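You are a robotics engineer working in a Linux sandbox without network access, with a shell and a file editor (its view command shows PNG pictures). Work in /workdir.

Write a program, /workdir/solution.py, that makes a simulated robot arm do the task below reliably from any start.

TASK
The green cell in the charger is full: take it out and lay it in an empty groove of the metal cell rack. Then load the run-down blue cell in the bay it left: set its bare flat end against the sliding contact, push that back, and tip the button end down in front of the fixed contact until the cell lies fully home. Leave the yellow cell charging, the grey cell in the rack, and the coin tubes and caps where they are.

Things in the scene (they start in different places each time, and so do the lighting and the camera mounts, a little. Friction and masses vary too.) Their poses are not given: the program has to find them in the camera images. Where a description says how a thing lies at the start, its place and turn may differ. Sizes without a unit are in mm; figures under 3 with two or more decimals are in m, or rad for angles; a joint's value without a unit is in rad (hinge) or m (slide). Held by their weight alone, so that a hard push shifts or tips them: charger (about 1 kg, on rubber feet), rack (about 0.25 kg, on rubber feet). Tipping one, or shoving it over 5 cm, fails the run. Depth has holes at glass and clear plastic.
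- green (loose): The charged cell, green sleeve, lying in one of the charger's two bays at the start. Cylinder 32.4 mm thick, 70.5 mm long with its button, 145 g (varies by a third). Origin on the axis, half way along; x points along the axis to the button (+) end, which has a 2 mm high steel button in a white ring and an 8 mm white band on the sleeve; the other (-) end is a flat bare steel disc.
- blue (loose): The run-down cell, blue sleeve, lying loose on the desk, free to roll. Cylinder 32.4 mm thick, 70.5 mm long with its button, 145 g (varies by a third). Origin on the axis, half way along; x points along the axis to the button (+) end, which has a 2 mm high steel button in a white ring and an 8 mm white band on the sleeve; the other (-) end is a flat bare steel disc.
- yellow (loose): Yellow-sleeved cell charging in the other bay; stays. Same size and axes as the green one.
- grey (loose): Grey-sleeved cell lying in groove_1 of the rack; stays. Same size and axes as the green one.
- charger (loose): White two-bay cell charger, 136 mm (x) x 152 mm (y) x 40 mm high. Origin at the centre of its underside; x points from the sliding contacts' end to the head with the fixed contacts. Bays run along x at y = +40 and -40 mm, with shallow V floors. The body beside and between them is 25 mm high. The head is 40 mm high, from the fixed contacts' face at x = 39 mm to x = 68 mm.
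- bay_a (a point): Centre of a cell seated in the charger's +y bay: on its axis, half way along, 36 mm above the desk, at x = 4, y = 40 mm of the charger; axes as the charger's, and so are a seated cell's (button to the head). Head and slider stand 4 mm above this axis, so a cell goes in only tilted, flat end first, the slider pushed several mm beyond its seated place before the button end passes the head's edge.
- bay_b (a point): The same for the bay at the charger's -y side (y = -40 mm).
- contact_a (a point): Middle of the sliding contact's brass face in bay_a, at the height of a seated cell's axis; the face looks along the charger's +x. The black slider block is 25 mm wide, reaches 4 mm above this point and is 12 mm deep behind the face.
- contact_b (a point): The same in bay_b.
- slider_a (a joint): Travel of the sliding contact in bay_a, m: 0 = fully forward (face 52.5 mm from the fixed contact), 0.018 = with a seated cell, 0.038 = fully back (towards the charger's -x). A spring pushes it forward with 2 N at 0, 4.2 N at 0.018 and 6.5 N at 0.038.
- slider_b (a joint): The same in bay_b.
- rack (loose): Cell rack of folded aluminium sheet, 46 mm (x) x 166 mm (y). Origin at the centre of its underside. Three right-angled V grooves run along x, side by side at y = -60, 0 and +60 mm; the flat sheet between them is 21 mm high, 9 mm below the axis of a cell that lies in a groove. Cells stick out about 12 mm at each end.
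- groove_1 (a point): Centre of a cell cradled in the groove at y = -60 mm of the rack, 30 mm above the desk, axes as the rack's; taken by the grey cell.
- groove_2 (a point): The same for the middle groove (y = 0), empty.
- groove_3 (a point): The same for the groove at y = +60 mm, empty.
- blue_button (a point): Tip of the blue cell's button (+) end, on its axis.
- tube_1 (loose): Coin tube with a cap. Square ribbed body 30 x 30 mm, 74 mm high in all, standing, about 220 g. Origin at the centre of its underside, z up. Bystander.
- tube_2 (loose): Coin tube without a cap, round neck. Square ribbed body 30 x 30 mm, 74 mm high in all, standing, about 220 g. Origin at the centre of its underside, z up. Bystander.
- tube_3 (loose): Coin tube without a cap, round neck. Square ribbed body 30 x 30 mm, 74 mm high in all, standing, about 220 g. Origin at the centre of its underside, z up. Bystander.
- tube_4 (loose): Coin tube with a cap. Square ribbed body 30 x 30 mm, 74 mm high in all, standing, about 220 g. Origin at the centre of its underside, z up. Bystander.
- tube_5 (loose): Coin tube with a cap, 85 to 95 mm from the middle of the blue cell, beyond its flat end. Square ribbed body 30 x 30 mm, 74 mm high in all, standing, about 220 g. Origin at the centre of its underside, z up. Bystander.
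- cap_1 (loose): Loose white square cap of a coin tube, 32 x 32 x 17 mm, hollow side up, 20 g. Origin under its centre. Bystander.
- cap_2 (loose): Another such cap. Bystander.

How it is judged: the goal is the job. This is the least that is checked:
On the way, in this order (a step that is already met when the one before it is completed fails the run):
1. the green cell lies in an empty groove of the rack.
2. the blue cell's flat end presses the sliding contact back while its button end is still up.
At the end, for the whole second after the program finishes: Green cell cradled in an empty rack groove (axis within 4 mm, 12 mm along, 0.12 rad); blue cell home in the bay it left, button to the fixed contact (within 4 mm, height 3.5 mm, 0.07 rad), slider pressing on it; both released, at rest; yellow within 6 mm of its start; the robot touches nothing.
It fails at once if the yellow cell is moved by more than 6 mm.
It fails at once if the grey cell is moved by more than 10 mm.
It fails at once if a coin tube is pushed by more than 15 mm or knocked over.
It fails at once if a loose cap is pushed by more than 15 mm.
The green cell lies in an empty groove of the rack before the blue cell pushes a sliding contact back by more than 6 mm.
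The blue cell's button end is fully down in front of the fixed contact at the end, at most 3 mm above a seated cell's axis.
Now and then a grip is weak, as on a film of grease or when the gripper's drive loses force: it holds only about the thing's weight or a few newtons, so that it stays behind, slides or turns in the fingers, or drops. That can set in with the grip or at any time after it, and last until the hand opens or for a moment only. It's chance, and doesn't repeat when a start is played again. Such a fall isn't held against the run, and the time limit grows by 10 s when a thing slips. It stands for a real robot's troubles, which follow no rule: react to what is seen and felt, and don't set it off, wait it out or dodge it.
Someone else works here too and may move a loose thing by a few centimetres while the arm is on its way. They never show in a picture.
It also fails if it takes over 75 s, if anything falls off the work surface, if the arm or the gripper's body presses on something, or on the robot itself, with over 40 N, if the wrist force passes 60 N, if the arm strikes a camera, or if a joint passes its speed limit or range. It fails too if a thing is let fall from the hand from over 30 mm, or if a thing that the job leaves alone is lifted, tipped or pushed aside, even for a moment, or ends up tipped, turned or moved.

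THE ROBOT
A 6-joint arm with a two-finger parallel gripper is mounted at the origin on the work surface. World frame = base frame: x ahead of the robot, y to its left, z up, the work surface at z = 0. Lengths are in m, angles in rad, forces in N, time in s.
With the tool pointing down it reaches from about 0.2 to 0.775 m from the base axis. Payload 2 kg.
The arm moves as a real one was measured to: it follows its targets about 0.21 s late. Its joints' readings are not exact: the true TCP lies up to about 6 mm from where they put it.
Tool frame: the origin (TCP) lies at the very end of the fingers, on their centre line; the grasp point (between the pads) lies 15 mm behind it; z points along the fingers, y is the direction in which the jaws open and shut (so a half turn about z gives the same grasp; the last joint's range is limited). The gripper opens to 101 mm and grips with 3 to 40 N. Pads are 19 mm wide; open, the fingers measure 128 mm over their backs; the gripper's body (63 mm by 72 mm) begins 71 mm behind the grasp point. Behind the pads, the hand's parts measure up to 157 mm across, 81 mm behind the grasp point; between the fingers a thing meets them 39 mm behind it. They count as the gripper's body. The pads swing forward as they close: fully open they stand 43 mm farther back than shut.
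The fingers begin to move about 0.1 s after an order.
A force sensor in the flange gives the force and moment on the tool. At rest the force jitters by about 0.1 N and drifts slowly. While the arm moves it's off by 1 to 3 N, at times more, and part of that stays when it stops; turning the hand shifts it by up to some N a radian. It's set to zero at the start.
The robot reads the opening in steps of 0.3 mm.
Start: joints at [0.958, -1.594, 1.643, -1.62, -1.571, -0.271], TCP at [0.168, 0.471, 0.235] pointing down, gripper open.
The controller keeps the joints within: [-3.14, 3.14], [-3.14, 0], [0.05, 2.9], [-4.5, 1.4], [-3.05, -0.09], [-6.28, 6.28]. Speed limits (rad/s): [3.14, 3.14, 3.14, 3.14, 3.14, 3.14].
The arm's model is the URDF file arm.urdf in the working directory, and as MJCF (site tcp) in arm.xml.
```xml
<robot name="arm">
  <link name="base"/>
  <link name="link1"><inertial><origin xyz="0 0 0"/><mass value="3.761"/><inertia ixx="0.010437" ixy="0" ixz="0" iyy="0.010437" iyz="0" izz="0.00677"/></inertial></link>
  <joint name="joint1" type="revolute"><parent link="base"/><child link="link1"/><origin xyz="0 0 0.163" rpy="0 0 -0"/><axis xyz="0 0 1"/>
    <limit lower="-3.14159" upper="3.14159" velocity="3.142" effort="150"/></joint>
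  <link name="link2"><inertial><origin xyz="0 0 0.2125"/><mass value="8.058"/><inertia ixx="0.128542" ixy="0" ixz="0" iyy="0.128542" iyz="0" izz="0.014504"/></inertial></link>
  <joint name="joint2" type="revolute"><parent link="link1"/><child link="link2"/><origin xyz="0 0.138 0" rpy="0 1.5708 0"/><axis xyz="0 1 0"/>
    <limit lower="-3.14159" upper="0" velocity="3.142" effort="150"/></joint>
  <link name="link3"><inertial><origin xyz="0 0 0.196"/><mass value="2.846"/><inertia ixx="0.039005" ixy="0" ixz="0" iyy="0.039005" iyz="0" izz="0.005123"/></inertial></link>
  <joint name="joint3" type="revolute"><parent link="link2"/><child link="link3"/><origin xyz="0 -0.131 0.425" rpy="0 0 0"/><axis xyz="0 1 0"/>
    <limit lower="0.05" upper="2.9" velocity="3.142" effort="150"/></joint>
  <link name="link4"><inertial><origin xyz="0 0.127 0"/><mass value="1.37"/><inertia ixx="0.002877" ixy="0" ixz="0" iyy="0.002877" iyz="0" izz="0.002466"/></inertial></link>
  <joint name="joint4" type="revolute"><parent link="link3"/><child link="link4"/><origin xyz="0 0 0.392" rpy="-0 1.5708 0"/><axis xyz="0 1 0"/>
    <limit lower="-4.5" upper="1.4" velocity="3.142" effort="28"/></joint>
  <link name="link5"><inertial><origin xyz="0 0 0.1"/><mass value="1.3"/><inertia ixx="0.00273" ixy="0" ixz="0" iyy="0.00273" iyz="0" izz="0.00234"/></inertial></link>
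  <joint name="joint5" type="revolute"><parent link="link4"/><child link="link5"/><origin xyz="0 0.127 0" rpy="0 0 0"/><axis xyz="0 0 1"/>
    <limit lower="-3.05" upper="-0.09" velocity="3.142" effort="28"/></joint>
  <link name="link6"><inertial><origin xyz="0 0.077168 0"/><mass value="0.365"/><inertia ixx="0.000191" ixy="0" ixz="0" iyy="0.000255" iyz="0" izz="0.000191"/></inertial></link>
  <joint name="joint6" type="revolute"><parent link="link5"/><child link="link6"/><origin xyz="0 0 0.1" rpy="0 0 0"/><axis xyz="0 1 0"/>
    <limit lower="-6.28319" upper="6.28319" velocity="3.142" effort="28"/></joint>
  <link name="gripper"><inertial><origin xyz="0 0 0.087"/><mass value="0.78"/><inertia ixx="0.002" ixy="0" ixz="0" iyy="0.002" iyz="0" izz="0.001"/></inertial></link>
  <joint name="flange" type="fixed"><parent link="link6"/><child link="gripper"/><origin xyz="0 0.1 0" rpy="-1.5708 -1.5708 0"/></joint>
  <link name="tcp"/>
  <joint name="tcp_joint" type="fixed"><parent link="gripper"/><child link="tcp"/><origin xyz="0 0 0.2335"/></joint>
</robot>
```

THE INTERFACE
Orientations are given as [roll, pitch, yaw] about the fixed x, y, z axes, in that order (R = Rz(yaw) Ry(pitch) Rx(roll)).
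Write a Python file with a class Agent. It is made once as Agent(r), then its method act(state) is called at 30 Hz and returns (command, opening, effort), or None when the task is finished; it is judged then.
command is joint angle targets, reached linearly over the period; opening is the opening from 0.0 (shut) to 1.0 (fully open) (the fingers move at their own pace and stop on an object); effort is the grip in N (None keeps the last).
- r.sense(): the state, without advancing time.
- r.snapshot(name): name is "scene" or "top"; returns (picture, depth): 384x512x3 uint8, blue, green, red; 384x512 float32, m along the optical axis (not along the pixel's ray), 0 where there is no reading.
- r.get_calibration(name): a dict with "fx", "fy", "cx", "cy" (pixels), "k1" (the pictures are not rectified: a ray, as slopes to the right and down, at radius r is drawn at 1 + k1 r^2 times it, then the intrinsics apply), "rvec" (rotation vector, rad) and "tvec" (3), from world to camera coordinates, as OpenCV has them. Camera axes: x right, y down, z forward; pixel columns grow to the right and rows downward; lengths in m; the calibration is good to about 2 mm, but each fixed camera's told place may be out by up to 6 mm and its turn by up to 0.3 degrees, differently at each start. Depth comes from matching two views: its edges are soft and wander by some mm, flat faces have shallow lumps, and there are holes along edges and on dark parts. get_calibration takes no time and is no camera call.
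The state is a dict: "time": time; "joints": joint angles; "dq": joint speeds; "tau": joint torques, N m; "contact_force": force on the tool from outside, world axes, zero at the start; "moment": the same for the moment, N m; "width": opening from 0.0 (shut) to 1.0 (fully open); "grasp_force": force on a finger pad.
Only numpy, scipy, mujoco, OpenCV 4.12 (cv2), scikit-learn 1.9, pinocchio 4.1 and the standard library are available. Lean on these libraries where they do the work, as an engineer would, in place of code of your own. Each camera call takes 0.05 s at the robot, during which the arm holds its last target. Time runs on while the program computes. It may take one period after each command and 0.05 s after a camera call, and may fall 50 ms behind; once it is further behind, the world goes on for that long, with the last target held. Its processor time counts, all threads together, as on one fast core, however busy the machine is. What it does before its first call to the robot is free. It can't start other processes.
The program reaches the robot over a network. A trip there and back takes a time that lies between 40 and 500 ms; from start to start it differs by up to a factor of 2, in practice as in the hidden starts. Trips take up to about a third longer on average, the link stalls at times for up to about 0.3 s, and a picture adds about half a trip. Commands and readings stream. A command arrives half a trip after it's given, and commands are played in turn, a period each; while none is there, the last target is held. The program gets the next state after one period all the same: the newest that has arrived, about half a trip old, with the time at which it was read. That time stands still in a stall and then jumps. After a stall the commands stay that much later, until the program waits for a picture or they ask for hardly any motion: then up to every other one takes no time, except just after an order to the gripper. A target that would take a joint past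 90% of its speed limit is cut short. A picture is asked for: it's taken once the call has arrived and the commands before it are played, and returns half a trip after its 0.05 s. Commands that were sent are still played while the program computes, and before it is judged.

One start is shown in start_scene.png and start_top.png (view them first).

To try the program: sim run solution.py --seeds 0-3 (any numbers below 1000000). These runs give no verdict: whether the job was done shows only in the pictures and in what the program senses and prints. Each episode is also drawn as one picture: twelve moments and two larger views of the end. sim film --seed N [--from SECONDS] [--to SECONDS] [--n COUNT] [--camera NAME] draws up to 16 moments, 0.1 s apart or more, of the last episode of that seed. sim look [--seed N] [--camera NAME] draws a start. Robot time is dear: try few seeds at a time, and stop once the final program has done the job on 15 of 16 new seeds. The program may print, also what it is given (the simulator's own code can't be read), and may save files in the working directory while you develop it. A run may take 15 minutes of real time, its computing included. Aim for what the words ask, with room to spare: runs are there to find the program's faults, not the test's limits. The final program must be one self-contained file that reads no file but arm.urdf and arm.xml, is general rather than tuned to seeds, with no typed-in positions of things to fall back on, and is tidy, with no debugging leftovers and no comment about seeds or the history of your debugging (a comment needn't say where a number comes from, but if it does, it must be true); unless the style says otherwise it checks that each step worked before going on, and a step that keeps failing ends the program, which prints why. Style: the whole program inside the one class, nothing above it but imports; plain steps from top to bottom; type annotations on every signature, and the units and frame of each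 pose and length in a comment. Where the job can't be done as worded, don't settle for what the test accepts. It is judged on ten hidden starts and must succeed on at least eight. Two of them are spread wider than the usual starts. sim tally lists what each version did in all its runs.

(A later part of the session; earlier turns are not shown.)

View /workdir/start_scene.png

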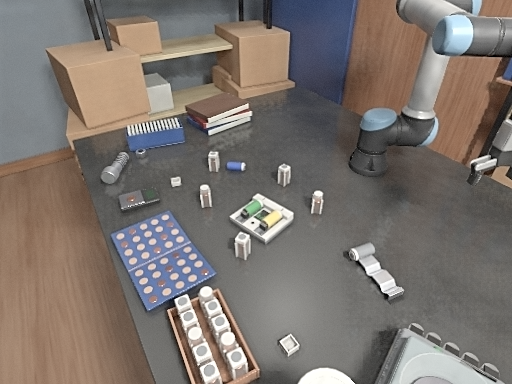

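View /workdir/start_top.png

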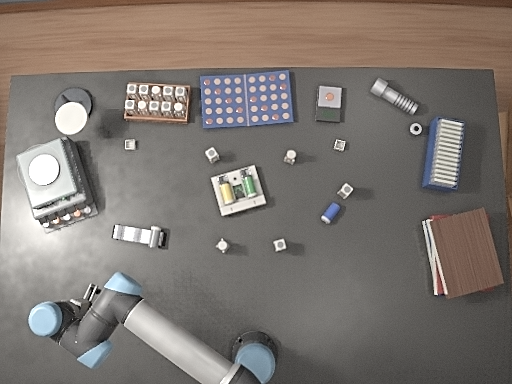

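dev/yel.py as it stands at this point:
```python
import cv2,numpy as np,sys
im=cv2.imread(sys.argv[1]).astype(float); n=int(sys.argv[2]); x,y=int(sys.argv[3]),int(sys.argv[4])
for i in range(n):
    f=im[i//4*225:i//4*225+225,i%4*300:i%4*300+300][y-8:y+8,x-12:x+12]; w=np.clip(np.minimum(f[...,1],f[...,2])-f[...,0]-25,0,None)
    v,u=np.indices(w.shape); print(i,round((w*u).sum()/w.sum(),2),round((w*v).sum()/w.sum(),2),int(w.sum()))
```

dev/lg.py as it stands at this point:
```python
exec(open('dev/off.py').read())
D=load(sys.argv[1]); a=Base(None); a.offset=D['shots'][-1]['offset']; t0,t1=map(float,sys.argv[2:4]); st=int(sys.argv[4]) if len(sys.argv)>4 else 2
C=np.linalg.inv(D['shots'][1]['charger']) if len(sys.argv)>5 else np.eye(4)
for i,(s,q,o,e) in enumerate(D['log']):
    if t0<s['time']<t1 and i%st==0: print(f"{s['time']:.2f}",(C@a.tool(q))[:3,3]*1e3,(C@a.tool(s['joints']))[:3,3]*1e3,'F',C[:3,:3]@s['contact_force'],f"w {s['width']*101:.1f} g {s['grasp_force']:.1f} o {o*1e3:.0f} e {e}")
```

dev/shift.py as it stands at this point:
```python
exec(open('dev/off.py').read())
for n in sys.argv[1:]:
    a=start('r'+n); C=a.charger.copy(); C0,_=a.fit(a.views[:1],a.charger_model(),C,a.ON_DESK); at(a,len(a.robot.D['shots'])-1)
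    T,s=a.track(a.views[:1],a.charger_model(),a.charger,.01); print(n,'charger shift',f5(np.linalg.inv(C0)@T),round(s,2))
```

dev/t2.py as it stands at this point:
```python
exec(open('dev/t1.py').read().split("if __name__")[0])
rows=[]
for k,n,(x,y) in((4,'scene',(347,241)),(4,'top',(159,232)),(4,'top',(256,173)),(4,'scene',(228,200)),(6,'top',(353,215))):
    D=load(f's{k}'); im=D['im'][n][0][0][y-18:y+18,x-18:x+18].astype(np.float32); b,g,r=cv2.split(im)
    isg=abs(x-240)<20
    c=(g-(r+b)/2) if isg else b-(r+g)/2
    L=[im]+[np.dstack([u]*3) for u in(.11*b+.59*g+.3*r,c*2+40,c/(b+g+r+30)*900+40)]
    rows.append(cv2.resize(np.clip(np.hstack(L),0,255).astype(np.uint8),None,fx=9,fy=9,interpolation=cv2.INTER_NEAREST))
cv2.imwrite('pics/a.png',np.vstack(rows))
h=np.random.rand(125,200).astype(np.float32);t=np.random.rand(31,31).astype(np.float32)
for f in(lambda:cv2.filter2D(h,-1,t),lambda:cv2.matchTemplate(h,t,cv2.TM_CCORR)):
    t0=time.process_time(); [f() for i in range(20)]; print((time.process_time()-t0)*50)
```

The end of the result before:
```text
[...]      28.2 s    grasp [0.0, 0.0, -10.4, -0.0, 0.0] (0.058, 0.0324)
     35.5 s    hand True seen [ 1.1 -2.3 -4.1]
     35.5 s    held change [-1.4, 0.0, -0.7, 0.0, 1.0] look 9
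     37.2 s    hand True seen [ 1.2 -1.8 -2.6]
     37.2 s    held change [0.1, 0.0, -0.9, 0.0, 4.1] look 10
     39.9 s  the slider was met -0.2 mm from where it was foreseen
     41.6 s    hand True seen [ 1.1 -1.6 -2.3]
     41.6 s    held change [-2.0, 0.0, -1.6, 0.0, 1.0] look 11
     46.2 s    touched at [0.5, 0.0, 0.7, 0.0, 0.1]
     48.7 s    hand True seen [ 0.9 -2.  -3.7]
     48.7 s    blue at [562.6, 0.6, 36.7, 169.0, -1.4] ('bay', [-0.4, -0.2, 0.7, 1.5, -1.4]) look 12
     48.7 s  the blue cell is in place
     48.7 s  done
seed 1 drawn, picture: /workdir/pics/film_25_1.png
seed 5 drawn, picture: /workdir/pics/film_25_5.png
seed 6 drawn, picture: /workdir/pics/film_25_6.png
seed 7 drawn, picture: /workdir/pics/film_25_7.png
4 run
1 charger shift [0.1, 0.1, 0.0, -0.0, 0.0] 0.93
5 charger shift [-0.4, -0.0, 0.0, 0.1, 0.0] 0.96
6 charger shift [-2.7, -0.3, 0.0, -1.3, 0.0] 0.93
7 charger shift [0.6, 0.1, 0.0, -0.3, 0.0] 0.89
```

```bash
cd /workdir; cat > dev/fp.py <<'E'
exec(open('dev/off.py').read())
ims=[]
for n in sys.argv[1:]:
    D=load('r'+n); a=Base(None); ks=[k for k,s in enumerate(D['shots']) if s['held'] is not None]; s0,s1=D['shots'][ks[-2]],D['shots'][ks[-1]]; a.offset=s1['offset']; C=np.linalg.inv(s1['charger'])
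    im=np.full((300,1500,3),255,np.uint8); L=[s for s,*_ in D['log'] if s0['s']['time']+.5<s['time']<s1['s']['time']+5.5]
    F=np.array([C[:3,:3]@s['contact_force'] for s in L]); F-=np.median(F[15:25],0); X=np.array([(C@a.tool(s['joints'])@s1['held']@[-.03525,0,0,1])[0] for s in L]); t=np.array([s['time'] for s in L]); t-=t[0]
    for v in range(-4,11,2): cv2.line(im,(0,220-20*v),(1500,220-20*v),(225,)*3 if v else (0,0,0))
    for x in range(0,-50,-10): cv2.line(im,(int(1150-x*7),0),(int(1150-x*7),300),(225,)*3); cv2.putText(im,str(x),(int(1150-x*7),295),0,.4,(0,0,0))
    for j,c in enumerate([(0,0,255),(0,160,0),(255,0,0)]): cv2.polylines(im,[np.c_[t*105,220-20*F[:,j]].astype(np.int32)],False,c)
    m=np.array([s['time']<s1['s']['time'] for s in L])
    for x,f in zip(X[m],F[m,0]): cv2.circle(im,(int(1150-x*7e3),int(220-20*f)),2,(0,0,255),-1)
    cv2.putText(im,n,(5,20),0,.7,(0,0,0)); ims.append(im)
cv2.imwrite('pics/a.png',np.vstack(ims))
E
python dev/fp.py 1 5 6 7
```

View /workdir/pics/a.png

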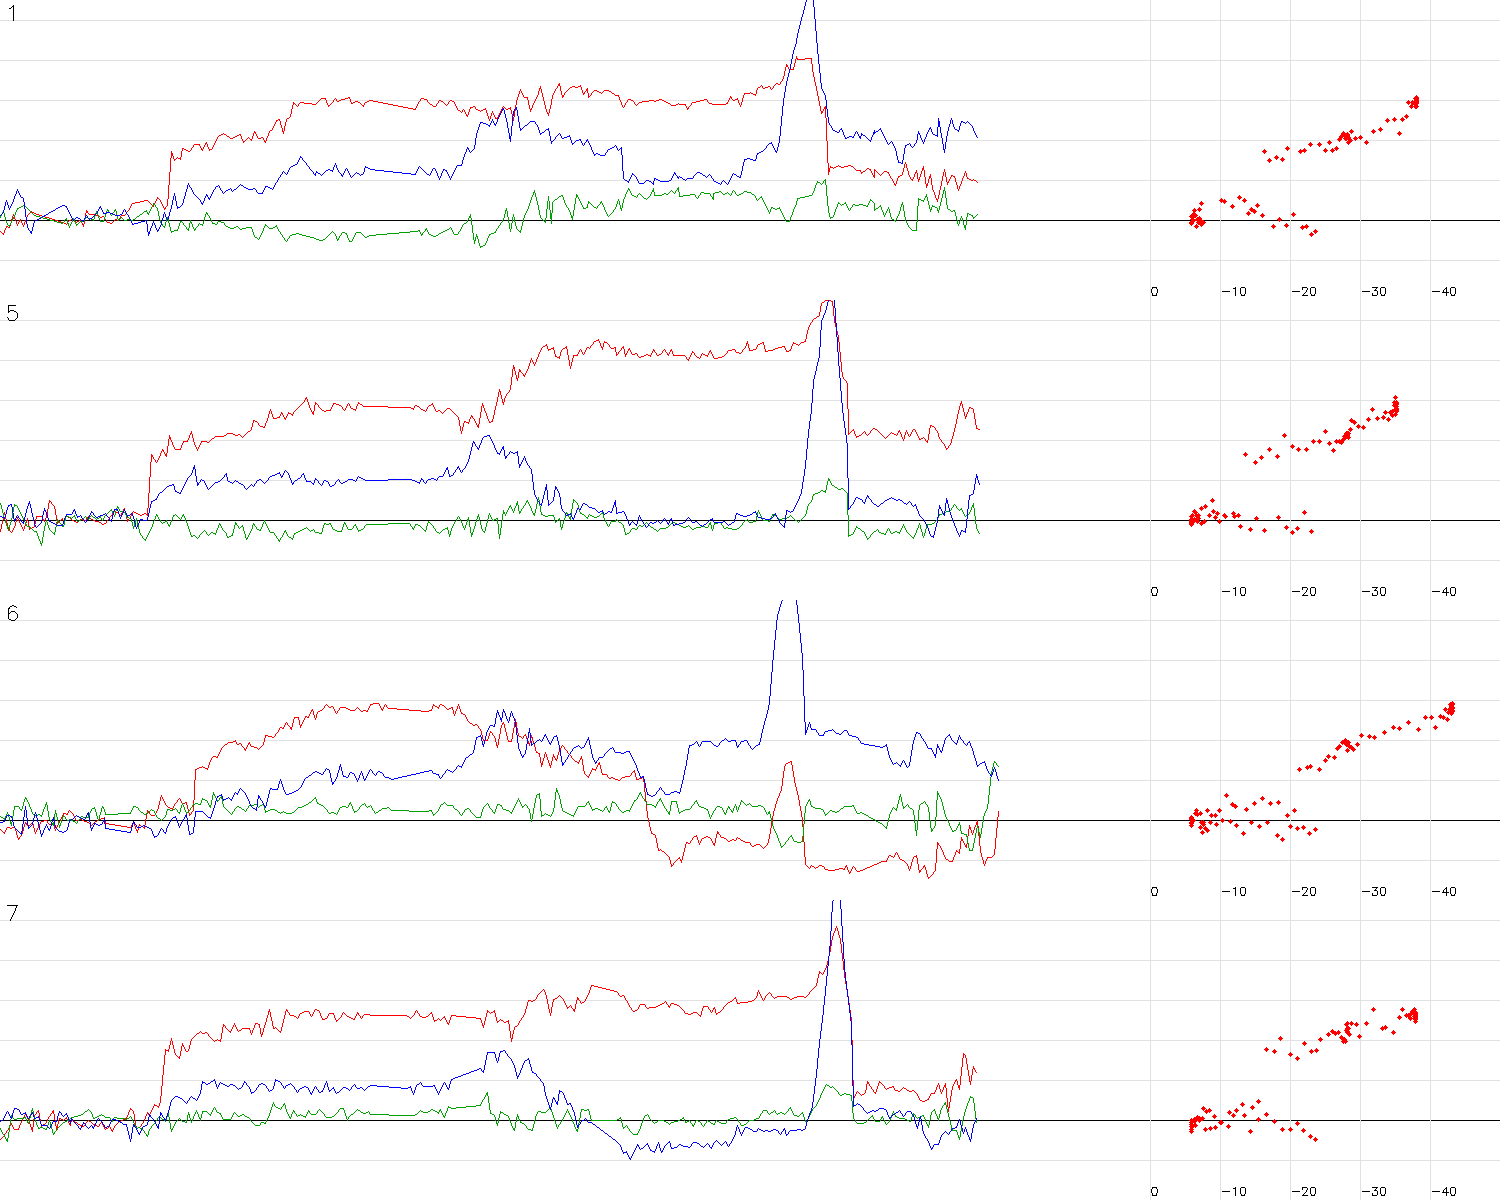

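```bash
cd /workdir; sim film --seed 6 --from 36.6 --to 44.1 --n 16 --camera scene; python - <<'E'
import cv2,numpy as np,glob,os
f=max(glob.glob('pics/part*'),key=os.path.getmtime); im=cv2.imread(f).astype(float)[:225,:300]
w=np.minimum(im[...,1],im[...,2])-im[...,0]; w[:90]=0; w[:,:100]=0; w[:,200:]=0; w[150:]=0; y,x=np.unravel_index(cv2.blur(w,(7,5)).argmax(),w.shape); print(f,x,y); os.system(f'python dev/yel.py {f} 16 {x} {y}')
E
python dev/lg.py r6 37.4 43 3 c
```

```text
picture: /workdir/pics/part_1_6.png
0 11.32 7.98 237
1 10.56 8.29 48
2 nan nan 0
3 15.86 4.92 37
4 15.25 5.42 154
5 15.26 5.41 150
6 15.26 5.4 149
7 15.86 5.41 101
8 10.7 7.97 189
9 11.1 7.67 320
10 11.22 7.51 444
11 11.1 7.6 394
12 11.07 7.66 375
13 11.13 7.57 395
14 11.1 7.55 379
15 11.15 7.68 480
pics/part_1_6.png 134 118
37.42 [  6.7 -40.   53.3] [ 10.  -40.   53.3] F [ 1.5  6.4 -3.3] w 30.7 g 31.9 o 0 e 35.0
37.52 [  6.6 -40.   53.3] [  8.4 -40.   53.3] F [ 2.   5.7 -2.9] w 30.7 g 31.9 o 0 e 35.0
37.63 [  5.5 -40.   53.3] [  7.6 -40.   53.3] F [ 2.3  5.6 -2.5] w 30.7 g 31.9 o 0 e 35.0
37.73 [  2.2 -40.   53.3] [  7.3 -40.   53.3] F [ 1.8  5.5 -2.5] w 30.7 g 31.9 o 0 e 35.0
37.83 [ -2.4 -40.   53.3] [  6.7 -40.   53.3] F [ 2.   5.8 -3.4] w 30.7 g 31.9 o 0 e 35.0
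37.92 [ -6.3 -40.   53.3] [  5.3 -40.   53.3] F [ 2.6  5.4 -3.2] w 30.7 g 31.9 o 0 e 35.0
38.03 [ -8.2 -40.   53.3] [  2.  -40.   53.4] F [ 2.7  5.4 -2.4] w 30.7 g 31.9 o 0 e 35.0
38.12 [ -8.3 -40.   53.3] [ -1.4 -40.   53.4] F [ 3.2  5.4 -2.6] w 30.7 g 31.9 o 0 e 35.0
38.23 [ -8.3 -40.   53.3] [ -4.7 -40.   53.3] F [ 3.5  5.7 -2.3] w 30.7 g 31.9 o 0 e 35.0
38.33 [ -8.3 -40.   53.3] [ -6.5 -40.   53.3] F [ 3.5  5.8 -1.7] w 30.7 g 31.9 o 0 e 35.0
38.42 [ -8.3 -40.   53.3] [ -7.1 -40.   53.3] F [ 3.7  5.9 -1.5] w 30.7 g 31.9 o 0 e 35.0
38.53 [ -8.3 -40.   53.3] [ -7.5 -40.   53.3] F [ 4.   5.3 -1.4] w 30.7 g 31.9 o 0 e 35.0
38.63 [ -8.3 -40.   53.3] [ -7.6 -40.   53.3] F [ 4.   5.7 -1.1] w 30.7 g 31.9 o 0 e 35.0
38.73 [ -8.3 -40.   53.3] [ -7.7 -40.   53.3] F [ 3.8  5.9 -1.5] w 30.7 g 31.9 o 0 e 35.0
38.83 [ -8.3 -40.   53.3] [ -7.7 -40.   53.4] F [ 3.8  5.8 -1.4] w 30.7 g 31.9 o 0 e 35.0
38.92 [ -8.3 -40.   53.3] [ -7.7 -40.   53.3] F [ 4.1  5.8 -1.3] w 30.7 g 31.9 o 0 e 35.0
39.03 [ -8.3 -40.   53.3] [ -7.7 -40.   53.3] F [ 3.8  5.6 -1.5] w 30.7 g 31.9 o 0 e 35.0
39.12 [ -8.3 -40.   53.3] [ -7.7 -40.   53.3] F [ 3.9  5.5 -1.8] w 30.7 g 31.9 o 0 e 35.0
39.52 [ -8.3 -40.   53.2] [ -7.7 -40.   53.3] F [ 4.1  5.3 -1.5] w 30.7 g 31.9 o 0 e 35.0
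39.62 [ -8.1 -40.   52.8] [ -7.7 -40.   53.3] F [ 4.   5.9 -1.5] w 30.7 g 31.9 o 0 e 35.0
39.73 [ -7.7 -40.   51.8] [ -7.7 -40.   53.3] F [ 3.6  5.6 -1.4] w 30.7 g 31.9 o 0 e 35.0
39.83 [ -7.2 -40.   50.3] [ -7.7 -40.   53. ] F [ 3.6  5.6 -0.8] w 30.7 g 31.9 o 0 e 35.0
39.93 [ -6.6 -40.   48.3] [ -7.5 -40.   52.4] F [3.1 5.2 0.3] w 30.7 g 32.0 o 0 e 35.0
40.03 [ -6.1 -40.   45.8] [ -7.3 -40.   51.4] F [2.3 5.9 0.6] w 30.7 g 32.1 o 0 e 35.0
40.13 [ -5.7 -40.   43.1] [ -7.  -40.   49.8] F [2.  5.8 1.6] w 30.7 g 32.1 o 0 e 35.0
40.23 [ -5.4 -40.   40.2] [ -6.6 -40.   47.7] F [2.3 5.5 1. ] w 30.7 g 32.1 o 0 e 35.0
40.33 [ -5.4 -40.   37.5] [ -6.3 -40.   45.2] F [ 2.6  6.1 -0.2] w 30.7 g 32.1 o 0 e 35.0
40.43 [ -5.6 -40.   35.1] [ -6.  -40.1  42.4] F [2.  5.6 0.7] w 30.7 g 32.1 o 0 e 35.0
40.53 [ -5.8 -40.   33.1] [ -5.7 -40.1  39.6] F [1.7 6.4 0.2] w 30.7 g 32.1 o 0 e 35.0
40.63 [ -6.1 -40.   31.8] [ -5.6 -40.1  36.9] F [ 0.9  5.2 -0.1] w 30.7 g 32.0 o 0 e 35.0
40.73 [ -6.2 -40.   31. ] [ -5.5 -40.1  34.8] F [ 1.8  6.2 -0.2] w 30.7 g 32.0 o 0 e 35.0
40.75 [ -6.2 -40.   30.8] [ -5.5 -40.1  34.3] F [ 2.   5.5 -1.1] w 30.7 g 32.0 o 0 e 35.0
40.93 [ -6.2 -40.   30.8] [ -5.4 -40.1  31.7] F [ 1.5  5.7 -0.3] w 30.7 g 32.0 o 0 e 35.0
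41.03 [ -5.7 -40.   30.7] [ -5.5 -40.1  31.1] F [ 0.9  5.5 -0.7] w 30.7 g 32.0 o 0 e 35.0
41.13 [ -4.5 -40.   30.6] [ -5.5 -40.1  30.7] F [ 0.6  5.5 -0.7] w 30.7 g 32.0 o 0 e 35.0
41.23 [ -3.6 -40.   30.6] [ -5.5 -40.1  30.6] F [ 0.5  6.  -0.2] w 30.7 g 32.0 o 0 e 35.0
41.33 [ -3.5 -40.   30.6] [ -5.  -40.1  30.3] F [ 0.5  5.4 -0.6] w 30.7 g 32.0 o 0 e 10.0
41.43 [ -3.5 -40.   30.6] [ -4.2 -40.1  30.3] F [ 0.8  6.  -0.9] w 32.0 g 9.0 o 0 e 10.0
41.52 [ -3.5 -40.   30.6] [ -3.5 -40.   30.1] F [ 0.4  6.1 -1.7] w 32.0 g 10.0 o 0 e 10.0
41.63 [ -3.5 -40.   30.6] [ -3.4 -40.   30.2] F [-2.4  5.7 -2.6] w 32.0 g 10.0 o 0 e 10.0
41.73 [ -3.5 -40.   30.2] [ -3.3 -40.   30.3] F [-3.3  5.6 -2.6] w 32.0 g 10.0 o 0 e 10.0
41.83 [ -3.5 -40.   29.7] [ -3.3 -40.   30.3] F [-3.7  6.  -2.4] w 32.0 g 9.9 o 0 e 10.0
41.93 [ -3.5 -40.   29.2] [ -3.4 -40.   30.2] F [-2.8  5.6 -1. ] w 32.0 g 10.1 o 0 e 10.0
42.02 [ -3.5 -40.   28.7] [ -3.4 -40.   30.1] F [-2.4  6.   0.1] w 32.0 g 10.2 o 0 e 10.0
42.13 [ -3.5 -40.   28.2] [ -3.4 -40.   29.7] F [-2.5  5.6  0.1] w 32.0 g 10.2 o 0 e 10.0
42.23 [ -3.5 -40.   27.7] [ -3.4 -40.   29.2] F [-2.2  5.7 -0.2] w 32.0 g 10.2 o 0 e 10.0
42.33 [ -3.5 -40.   27.2] [ -3.4 -40.   28.7] F [-2.7  5.7  0.1] w 32.0 g 10.2 o 0 e 10.0
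42.42 [ -3.5 -40.   26.7] [ -3.4 -40.   28.3] F [-2.5  5.5 -0.2] w 32.0 g 10.2 o 0 e 10.0
42.53 [ -3.5 -40.   26.2] [ -3.4 -40.   27.7] F [-2.8  5.9 -0.1] w 32.0 g 10.2 o 0 e 10.0
42.62 [ -3.5 -40.   25.7] [ -3.4 -40.   27.3] F [-2.9  5.8 -0.1] w 32.0 g 10.2 o 0 e 10.0
42.72 [ -3.5 -40.   25.2] [ -3.4 -40.   26.8] F [-2.5  5.5  2. ] w 32.0 g 10.3 o 0 e 10.0
42.83 [ -3.4 -40.1  26.7] [ -3.5 -40.2  26.6] F [-0.1  3.7  7. ] w 32.0 g 10.8 o 0 e 10.0
42.93 [ -3.4 -40.1  26.7] [ -3.5 -40.3  26.4] F [ 1.3  4.3 10.7] w 32.0 g 11.0 o 43 e 10.0
/workdir/dev/yel.py:5: RuntimeWarning: invalid value encountered in scalar divide
  v,u=np.indices(w.shape); print(i,round((w*u).sum()/w.sum(),2),round((w*v).sum()/w.sum(),2),int(w.sum()))
```

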